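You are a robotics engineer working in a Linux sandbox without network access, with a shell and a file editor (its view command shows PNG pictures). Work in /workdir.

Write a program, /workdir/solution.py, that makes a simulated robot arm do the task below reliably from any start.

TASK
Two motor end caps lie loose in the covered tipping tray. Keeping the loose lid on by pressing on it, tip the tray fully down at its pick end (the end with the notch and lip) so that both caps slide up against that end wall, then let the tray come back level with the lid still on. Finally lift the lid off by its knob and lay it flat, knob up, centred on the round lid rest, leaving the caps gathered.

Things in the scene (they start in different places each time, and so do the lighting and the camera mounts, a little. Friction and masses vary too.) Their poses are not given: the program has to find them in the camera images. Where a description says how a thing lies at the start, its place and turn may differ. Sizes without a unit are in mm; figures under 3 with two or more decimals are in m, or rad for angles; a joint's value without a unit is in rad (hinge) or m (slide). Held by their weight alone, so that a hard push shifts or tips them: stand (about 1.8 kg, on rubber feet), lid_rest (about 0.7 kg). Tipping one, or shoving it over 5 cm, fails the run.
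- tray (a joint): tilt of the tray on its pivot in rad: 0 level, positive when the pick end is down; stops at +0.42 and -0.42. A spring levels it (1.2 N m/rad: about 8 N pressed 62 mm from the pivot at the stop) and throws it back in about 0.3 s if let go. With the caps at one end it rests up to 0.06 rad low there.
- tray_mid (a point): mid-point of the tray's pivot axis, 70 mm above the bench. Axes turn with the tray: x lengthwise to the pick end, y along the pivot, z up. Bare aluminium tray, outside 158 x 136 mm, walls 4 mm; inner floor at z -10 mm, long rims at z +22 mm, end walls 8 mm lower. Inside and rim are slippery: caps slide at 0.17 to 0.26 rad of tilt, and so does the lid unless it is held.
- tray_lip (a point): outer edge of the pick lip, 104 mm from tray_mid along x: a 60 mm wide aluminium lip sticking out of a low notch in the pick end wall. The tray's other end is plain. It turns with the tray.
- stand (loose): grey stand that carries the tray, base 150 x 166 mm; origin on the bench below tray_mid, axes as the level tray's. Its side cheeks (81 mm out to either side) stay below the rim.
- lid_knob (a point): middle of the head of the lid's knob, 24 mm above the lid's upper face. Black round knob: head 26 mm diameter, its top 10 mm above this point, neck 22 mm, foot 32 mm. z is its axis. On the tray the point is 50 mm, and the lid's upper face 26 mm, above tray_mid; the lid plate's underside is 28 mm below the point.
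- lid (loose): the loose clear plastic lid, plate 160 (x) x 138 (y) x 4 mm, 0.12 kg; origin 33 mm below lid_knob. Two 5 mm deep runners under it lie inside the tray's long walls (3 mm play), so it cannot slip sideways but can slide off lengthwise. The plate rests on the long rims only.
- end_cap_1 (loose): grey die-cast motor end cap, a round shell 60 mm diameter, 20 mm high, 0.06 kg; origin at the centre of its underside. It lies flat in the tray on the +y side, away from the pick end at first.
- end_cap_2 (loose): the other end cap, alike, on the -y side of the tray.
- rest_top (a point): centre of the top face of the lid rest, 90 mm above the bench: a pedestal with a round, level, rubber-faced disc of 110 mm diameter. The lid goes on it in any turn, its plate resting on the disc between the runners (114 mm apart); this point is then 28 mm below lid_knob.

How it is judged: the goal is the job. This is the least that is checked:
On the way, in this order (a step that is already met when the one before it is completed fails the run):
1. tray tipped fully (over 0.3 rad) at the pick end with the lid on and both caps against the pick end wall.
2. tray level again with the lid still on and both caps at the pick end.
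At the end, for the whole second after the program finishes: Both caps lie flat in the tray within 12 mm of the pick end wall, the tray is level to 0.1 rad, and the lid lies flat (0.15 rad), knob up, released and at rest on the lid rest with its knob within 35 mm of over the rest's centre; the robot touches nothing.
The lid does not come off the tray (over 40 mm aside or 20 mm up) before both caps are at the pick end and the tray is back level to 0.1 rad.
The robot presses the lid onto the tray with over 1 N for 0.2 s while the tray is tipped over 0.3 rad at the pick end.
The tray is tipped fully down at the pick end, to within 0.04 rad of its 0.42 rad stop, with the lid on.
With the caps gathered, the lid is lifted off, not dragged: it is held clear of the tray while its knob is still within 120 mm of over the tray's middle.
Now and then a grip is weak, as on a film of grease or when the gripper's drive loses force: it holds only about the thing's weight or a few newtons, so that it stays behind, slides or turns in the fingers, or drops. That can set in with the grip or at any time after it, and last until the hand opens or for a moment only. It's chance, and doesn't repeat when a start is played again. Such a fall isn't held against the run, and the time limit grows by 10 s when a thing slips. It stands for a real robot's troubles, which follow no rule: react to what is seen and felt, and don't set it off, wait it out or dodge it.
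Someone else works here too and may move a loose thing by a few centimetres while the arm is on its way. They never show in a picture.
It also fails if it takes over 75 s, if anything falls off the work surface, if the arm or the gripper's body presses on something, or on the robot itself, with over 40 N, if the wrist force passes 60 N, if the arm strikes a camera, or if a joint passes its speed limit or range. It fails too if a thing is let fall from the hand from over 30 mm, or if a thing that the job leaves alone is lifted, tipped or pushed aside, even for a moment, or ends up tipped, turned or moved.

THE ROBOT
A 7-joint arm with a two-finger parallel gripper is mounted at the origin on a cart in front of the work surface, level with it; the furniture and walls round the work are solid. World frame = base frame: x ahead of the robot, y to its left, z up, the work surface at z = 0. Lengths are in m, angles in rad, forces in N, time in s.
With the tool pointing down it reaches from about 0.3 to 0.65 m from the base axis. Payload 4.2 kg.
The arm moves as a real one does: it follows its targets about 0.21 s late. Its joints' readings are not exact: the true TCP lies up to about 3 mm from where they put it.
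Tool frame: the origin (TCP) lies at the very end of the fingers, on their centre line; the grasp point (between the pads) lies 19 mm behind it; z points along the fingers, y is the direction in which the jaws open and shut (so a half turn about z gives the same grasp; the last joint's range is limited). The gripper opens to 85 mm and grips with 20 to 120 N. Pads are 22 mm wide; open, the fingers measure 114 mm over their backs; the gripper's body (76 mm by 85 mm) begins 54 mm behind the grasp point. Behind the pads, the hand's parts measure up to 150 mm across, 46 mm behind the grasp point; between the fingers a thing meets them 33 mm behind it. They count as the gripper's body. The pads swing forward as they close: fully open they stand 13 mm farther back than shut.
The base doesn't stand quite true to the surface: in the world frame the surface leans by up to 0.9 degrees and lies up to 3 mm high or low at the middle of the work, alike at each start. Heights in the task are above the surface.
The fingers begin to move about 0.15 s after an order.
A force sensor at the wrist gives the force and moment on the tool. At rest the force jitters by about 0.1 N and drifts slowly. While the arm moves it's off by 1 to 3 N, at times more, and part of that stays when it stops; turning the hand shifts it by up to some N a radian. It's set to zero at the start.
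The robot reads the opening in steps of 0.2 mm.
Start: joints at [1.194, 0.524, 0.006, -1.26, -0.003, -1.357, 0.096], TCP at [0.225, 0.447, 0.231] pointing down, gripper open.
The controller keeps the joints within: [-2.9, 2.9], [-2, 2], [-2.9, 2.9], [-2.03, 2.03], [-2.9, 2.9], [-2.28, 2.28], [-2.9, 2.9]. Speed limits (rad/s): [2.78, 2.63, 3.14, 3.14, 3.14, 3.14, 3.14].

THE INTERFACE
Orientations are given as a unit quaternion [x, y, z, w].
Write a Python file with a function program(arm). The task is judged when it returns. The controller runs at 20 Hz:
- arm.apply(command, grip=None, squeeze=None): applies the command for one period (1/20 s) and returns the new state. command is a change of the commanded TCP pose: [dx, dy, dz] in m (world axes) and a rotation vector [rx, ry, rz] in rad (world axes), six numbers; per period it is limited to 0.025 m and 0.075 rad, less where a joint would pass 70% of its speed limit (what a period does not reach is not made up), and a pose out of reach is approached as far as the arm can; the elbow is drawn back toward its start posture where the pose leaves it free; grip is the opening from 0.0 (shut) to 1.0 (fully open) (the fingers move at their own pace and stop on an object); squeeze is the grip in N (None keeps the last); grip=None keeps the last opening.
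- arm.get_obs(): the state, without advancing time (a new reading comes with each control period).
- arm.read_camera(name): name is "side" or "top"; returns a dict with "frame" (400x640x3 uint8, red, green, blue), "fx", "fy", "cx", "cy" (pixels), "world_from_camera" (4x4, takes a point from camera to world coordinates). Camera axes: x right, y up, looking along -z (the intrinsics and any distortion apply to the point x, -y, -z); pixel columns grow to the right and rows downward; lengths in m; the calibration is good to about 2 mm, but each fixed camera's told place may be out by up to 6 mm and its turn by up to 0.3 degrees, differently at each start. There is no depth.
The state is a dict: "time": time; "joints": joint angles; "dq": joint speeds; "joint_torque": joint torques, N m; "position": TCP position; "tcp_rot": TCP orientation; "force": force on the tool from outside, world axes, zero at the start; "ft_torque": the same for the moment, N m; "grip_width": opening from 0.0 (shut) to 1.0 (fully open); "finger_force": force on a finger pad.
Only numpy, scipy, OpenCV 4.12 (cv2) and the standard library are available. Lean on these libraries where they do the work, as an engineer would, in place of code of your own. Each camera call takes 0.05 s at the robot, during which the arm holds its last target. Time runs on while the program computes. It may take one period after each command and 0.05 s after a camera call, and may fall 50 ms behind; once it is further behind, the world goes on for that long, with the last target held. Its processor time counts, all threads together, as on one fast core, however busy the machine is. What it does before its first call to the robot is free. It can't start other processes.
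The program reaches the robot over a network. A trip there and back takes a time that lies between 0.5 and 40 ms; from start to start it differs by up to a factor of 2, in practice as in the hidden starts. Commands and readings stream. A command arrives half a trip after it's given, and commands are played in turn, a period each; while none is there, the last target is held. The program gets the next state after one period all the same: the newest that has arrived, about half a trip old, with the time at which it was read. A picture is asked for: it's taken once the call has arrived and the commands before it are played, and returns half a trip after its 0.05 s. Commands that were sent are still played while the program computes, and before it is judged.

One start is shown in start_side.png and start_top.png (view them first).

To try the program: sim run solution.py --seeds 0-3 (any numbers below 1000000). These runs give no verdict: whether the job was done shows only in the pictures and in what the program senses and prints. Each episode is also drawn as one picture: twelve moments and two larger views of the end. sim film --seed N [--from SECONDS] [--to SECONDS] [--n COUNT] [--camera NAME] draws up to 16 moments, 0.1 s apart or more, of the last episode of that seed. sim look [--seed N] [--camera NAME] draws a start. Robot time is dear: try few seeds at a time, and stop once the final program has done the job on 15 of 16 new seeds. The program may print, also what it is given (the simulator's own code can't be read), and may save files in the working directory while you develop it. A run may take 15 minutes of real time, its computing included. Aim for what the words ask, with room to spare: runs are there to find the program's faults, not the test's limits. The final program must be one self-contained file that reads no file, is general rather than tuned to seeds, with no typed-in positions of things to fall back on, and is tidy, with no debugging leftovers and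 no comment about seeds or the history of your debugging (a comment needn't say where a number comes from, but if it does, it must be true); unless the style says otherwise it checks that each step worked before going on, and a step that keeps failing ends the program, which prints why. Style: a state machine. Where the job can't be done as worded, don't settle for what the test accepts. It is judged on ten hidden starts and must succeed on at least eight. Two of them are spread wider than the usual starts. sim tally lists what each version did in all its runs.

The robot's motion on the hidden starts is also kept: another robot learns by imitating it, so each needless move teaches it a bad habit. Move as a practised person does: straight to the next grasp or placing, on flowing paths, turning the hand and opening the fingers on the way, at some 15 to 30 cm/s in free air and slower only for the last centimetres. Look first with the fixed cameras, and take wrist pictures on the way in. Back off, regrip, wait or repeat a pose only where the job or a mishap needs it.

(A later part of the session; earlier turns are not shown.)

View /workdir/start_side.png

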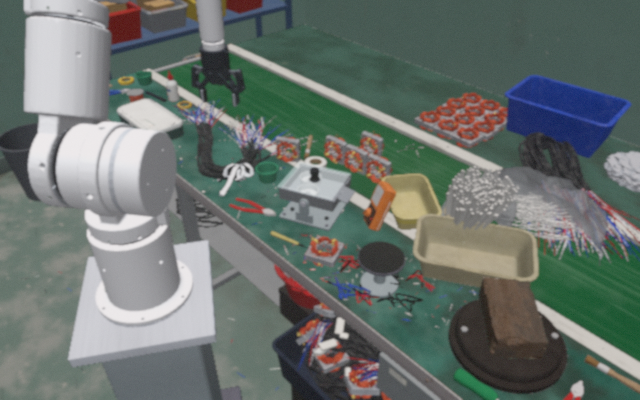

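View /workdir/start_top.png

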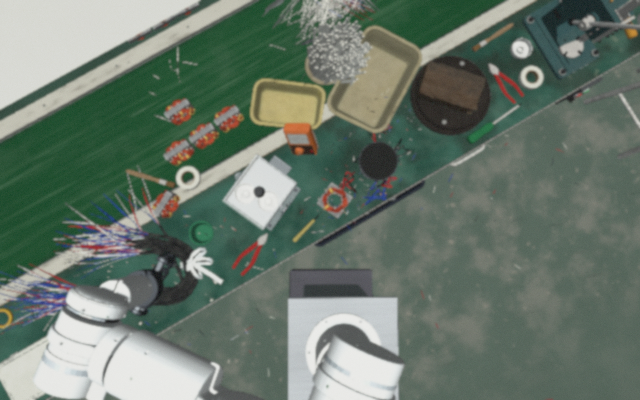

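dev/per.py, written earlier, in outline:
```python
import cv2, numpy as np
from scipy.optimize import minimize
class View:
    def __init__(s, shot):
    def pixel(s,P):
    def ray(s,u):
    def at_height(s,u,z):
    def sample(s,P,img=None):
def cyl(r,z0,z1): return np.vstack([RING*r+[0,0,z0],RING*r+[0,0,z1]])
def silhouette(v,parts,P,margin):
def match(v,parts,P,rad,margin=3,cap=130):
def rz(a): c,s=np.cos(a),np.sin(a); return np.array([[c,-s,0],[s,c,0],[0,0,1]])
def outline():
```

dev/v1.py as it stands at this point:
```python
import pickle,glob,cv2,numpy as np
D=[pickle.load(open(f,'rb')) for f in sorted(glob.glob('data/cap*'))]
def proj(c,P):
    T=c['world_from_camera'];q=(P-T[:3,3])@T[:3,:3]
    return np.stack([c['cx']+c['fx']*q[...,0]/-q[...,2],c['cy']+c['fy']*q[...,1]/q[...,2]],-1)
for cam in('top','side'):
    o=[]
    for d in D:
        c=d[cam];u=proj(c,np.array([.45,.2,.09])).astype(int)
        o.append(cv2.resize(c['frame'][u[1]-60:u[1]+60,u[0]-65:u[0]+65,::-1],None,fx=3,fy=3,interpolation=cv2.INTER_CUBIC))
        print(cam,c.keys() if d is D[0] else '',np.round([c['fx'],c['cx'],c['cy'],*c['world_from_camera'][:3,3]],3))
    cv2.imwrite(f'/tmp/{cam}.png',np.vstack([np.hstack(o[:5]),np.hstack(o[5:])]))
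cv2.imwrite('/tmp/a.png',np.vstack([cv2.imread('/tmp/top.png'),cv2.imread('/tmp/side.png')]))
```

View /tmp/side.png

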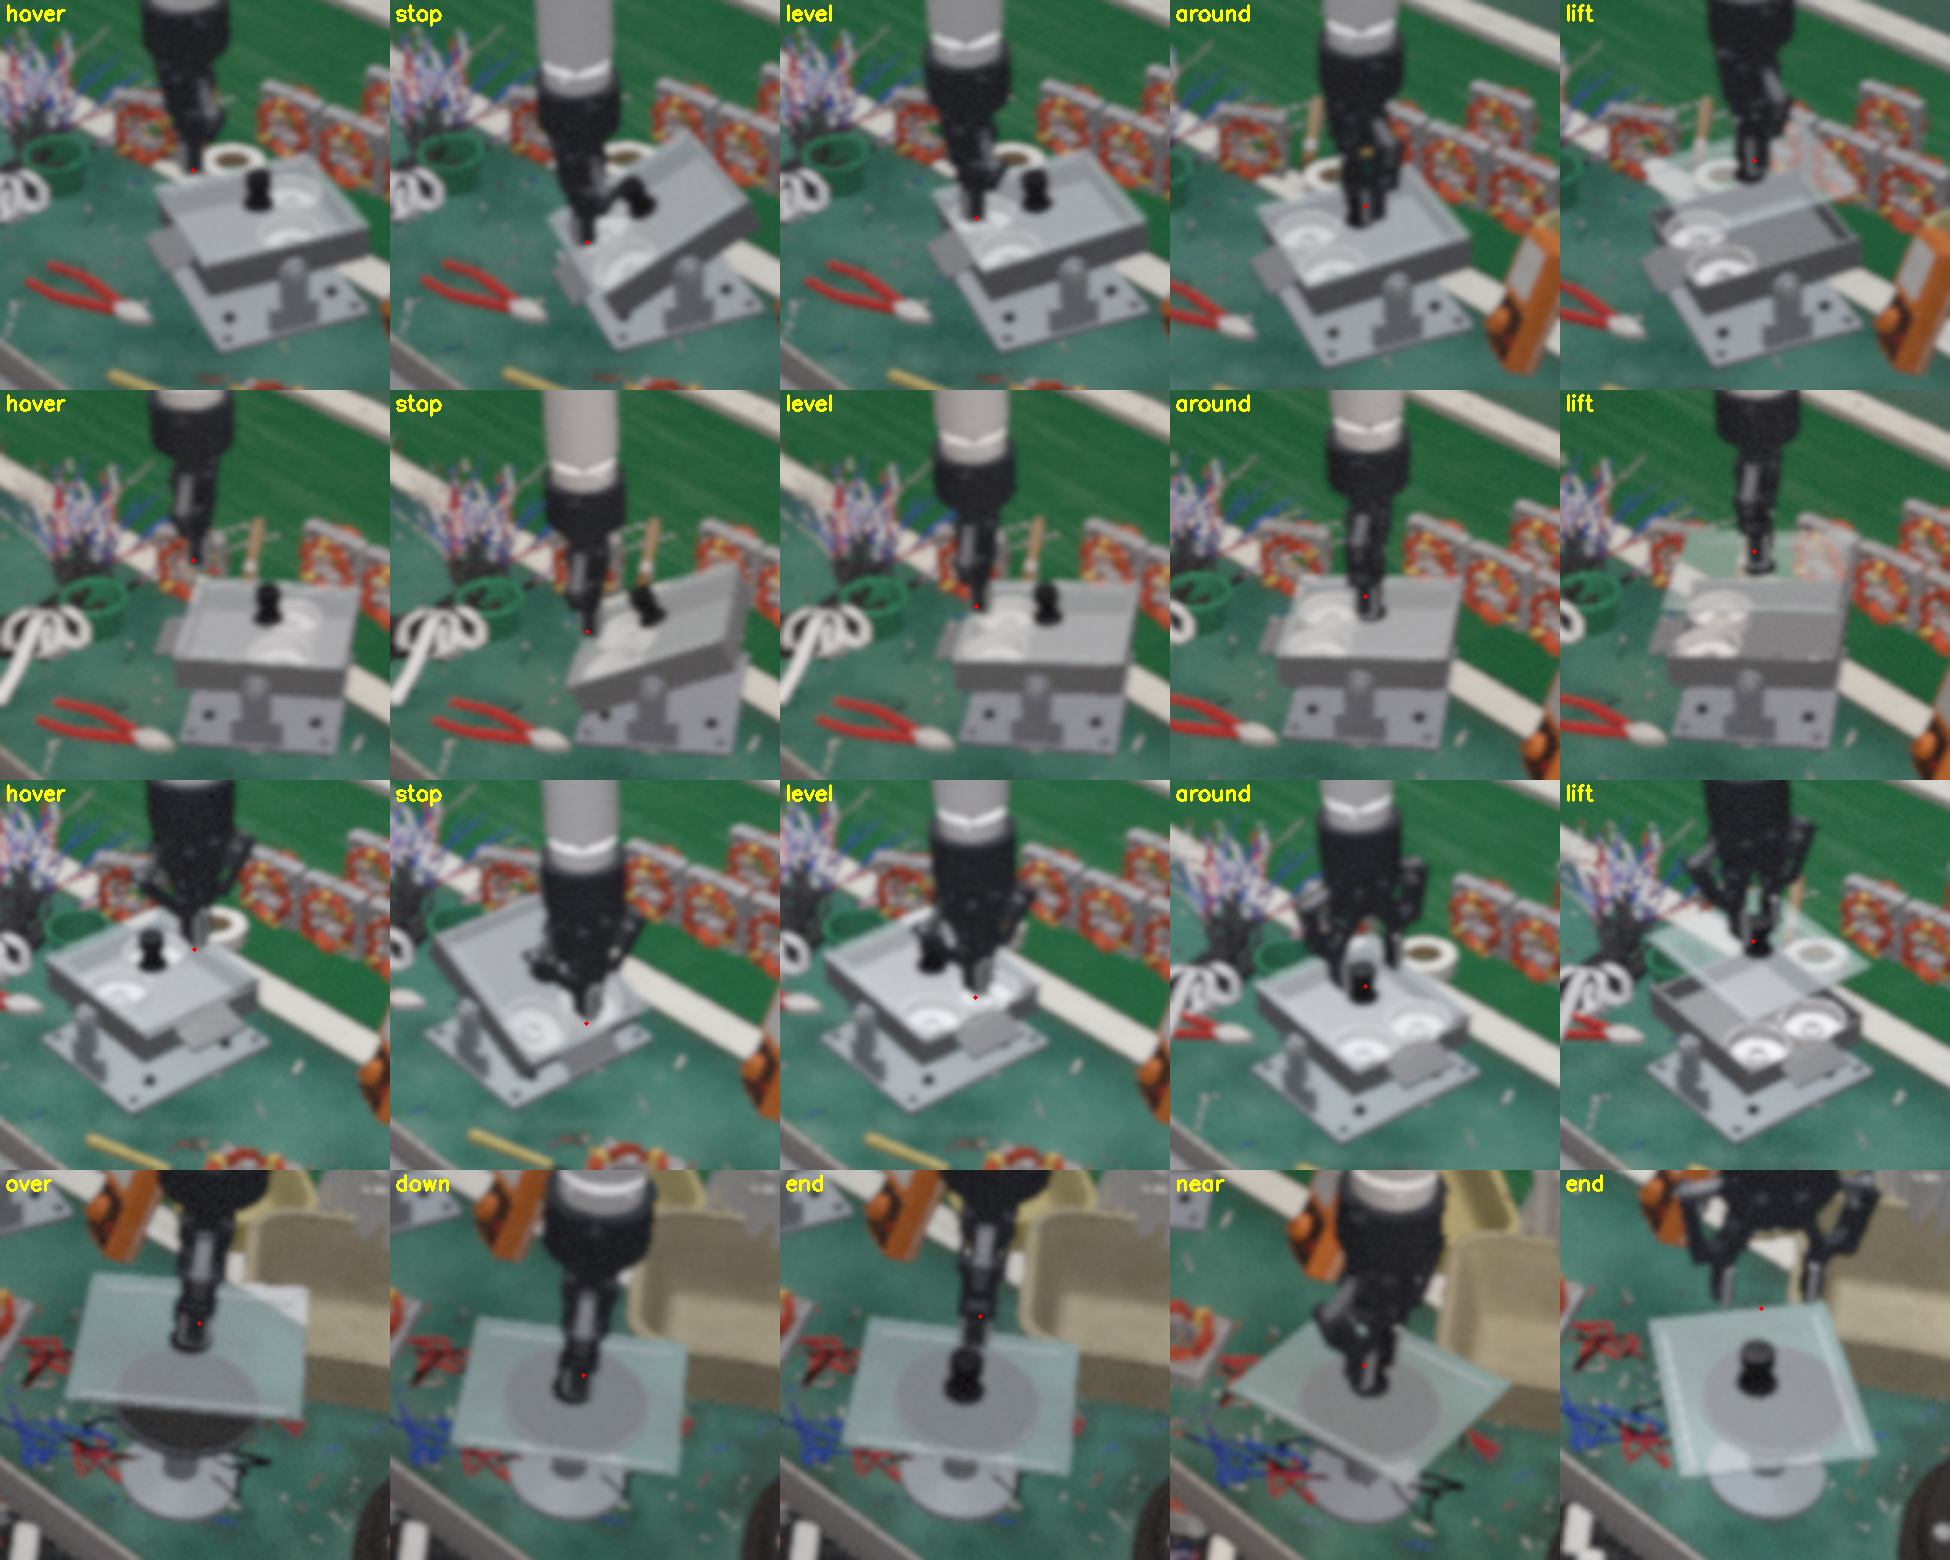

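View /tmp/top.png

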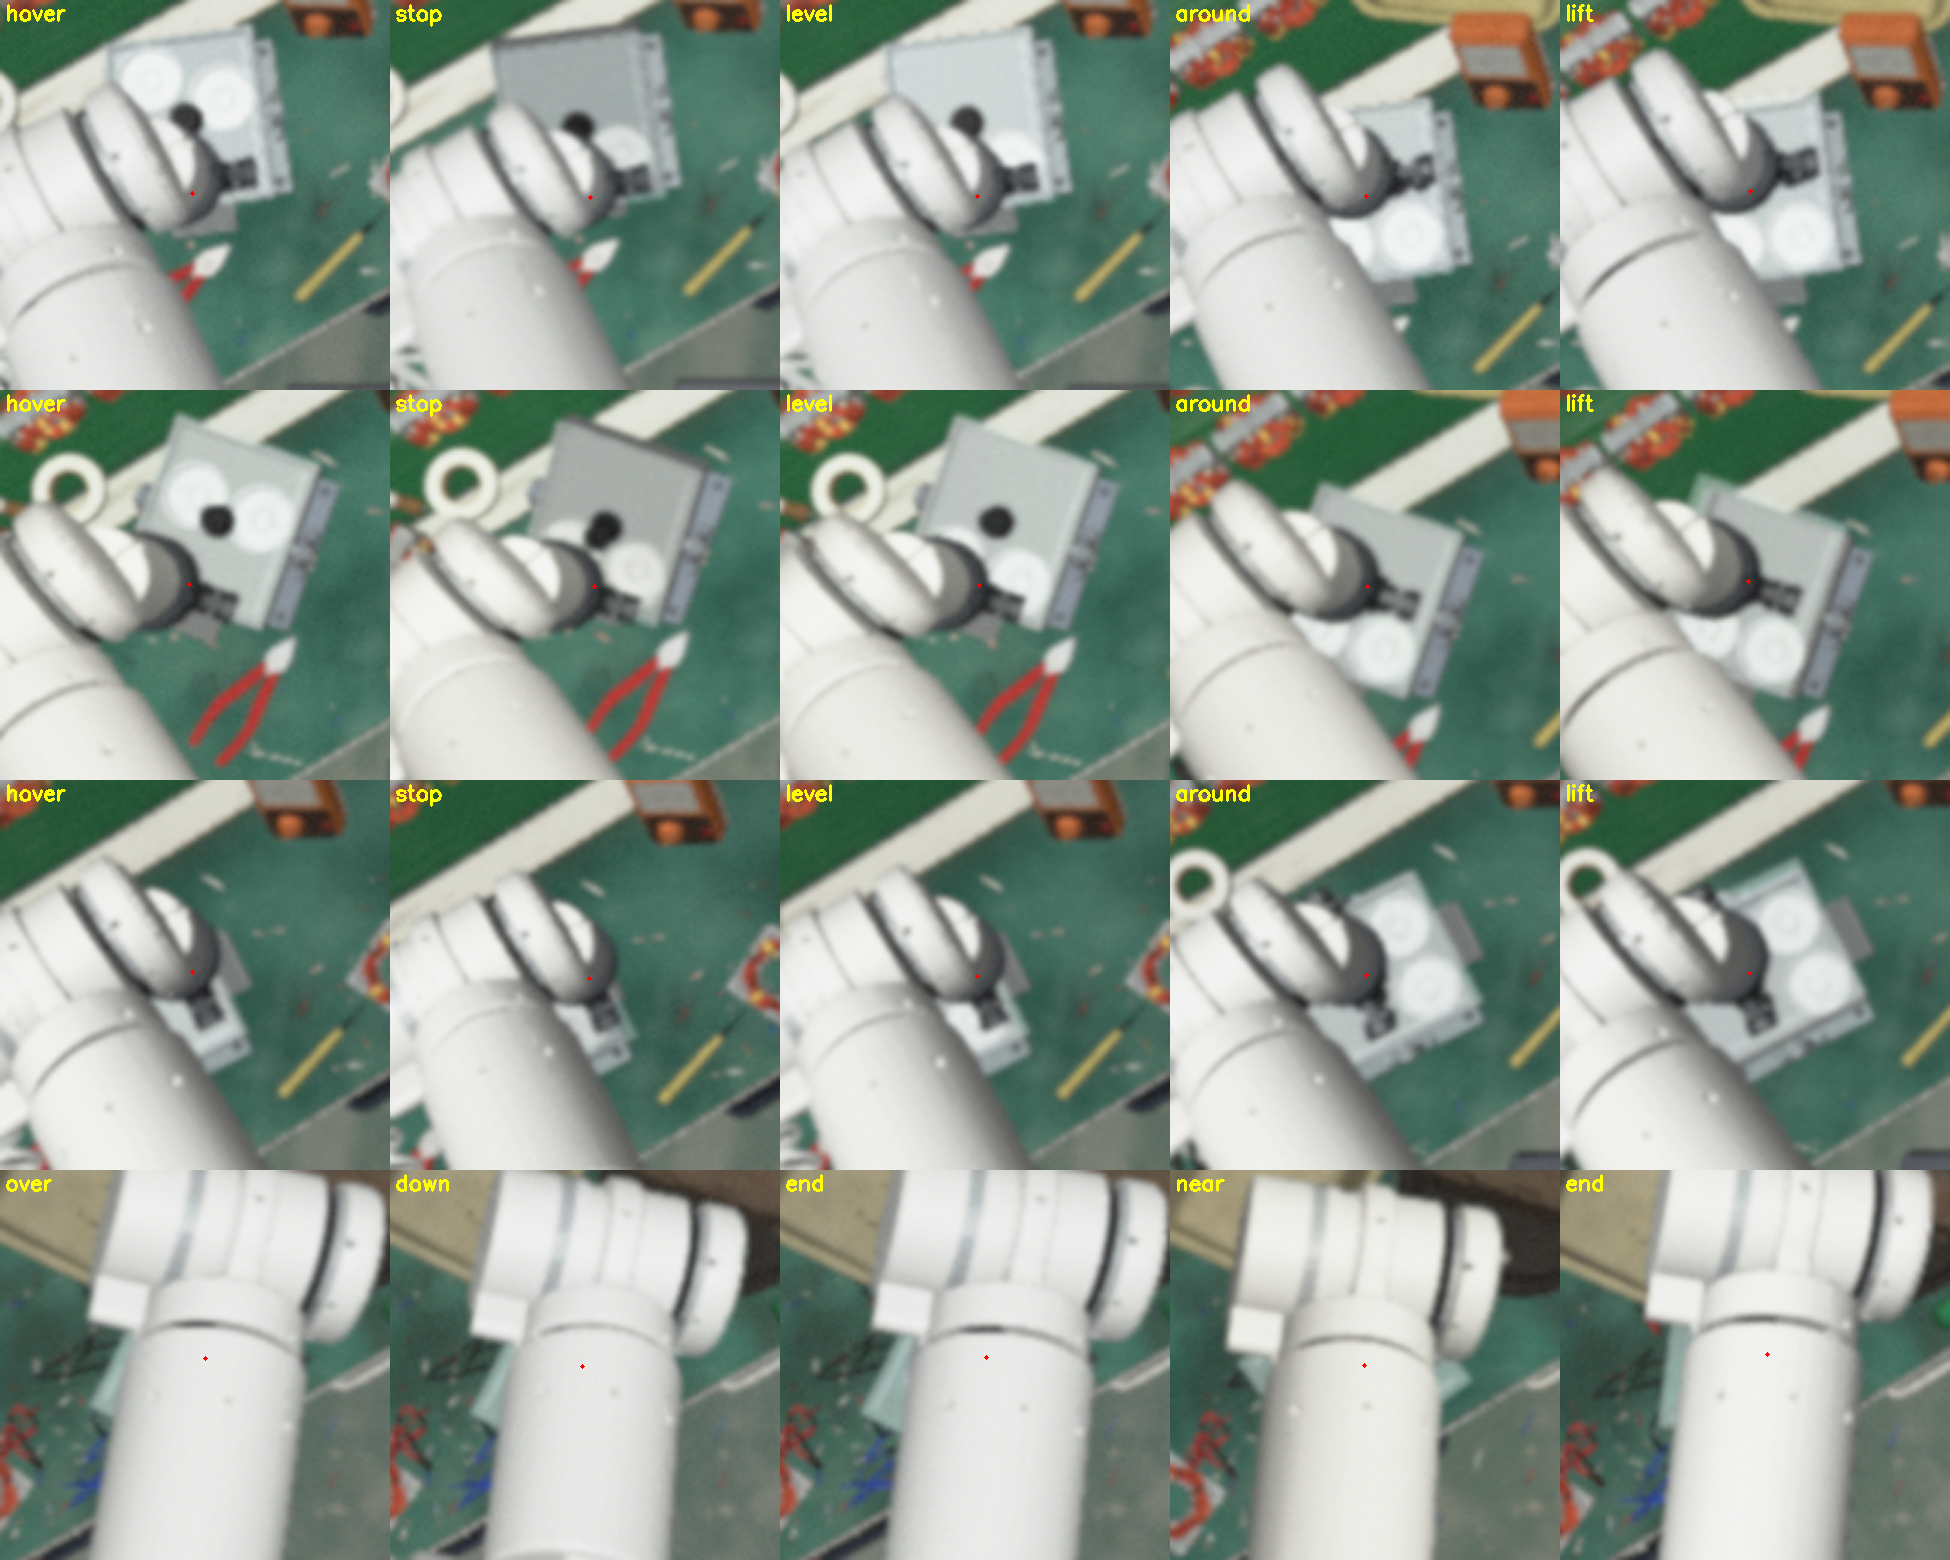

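```bash
cd /workdir; cat > dev/t3.py <<'E'
import sys;sys.path.insert(0,'dev')
from per import *
import pickle,glob
np.set_printoptions(precision=1,suppress=True,linewidth=200)
fs=sorted(glob.glob('data/run*'))[:3];row=[];row2=[]
for f in fs:
    log,pics=pickle.load(open(f,'rb'))
    for n,d,o,tag in pics:
        v=View(d)
        if n=='side' and tag=='stop':
            p=o['position'];l=np.cross([0,0,1],v.eye-p);l/=np.linalg.norm(l)
            g=p+np.arange(-70,70,.25)[None,:,None]*1e-3*l+np.arange(260,-20,-.25)[:,None,None]*1e-3*np.array([0,0,1])
            im=v.sample(g,v.rgb)
            for h in range(0,260,20):cv2.putText(im,str(h),(0,(260-h)*4),0,.5,(255,255,0));cv2.line(im,(270,(260-h)*4),(290,(260-h)*4),(255,0,0))
            row.append(im)
        if n=='side' and tag=='':
            u=v.pixel([.55,-.16,.07]);row2.append(cv2.resize(cv2.getRectSubPix(v.rgb,(80,80),tuple(u)),(560,560),interpolation=cv2.INTER_CUBIC))
cv2.imwrite('/tmp/a.png',np.vstack([np.hstack(row),np.hstack(row2)])[...,::-1])
for c,g,o,t in log:
    if 15.3<o['time']<15.6:print(o['time'],o['position']*1e3)
E
python3 dev/t3.py
```

View /tmp/a.png

```text
15.3167 [505.   -6.7 164.3]
15.3667 [510.  -23.9 164.8]
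15.4167 [514.9 -40.1 165.1]
15.4667 [519.9 -54.7 165.1]
15.5167 [524.7 -68.2 165. ]
15.5667 [529.3 -81.8 165. ]
```

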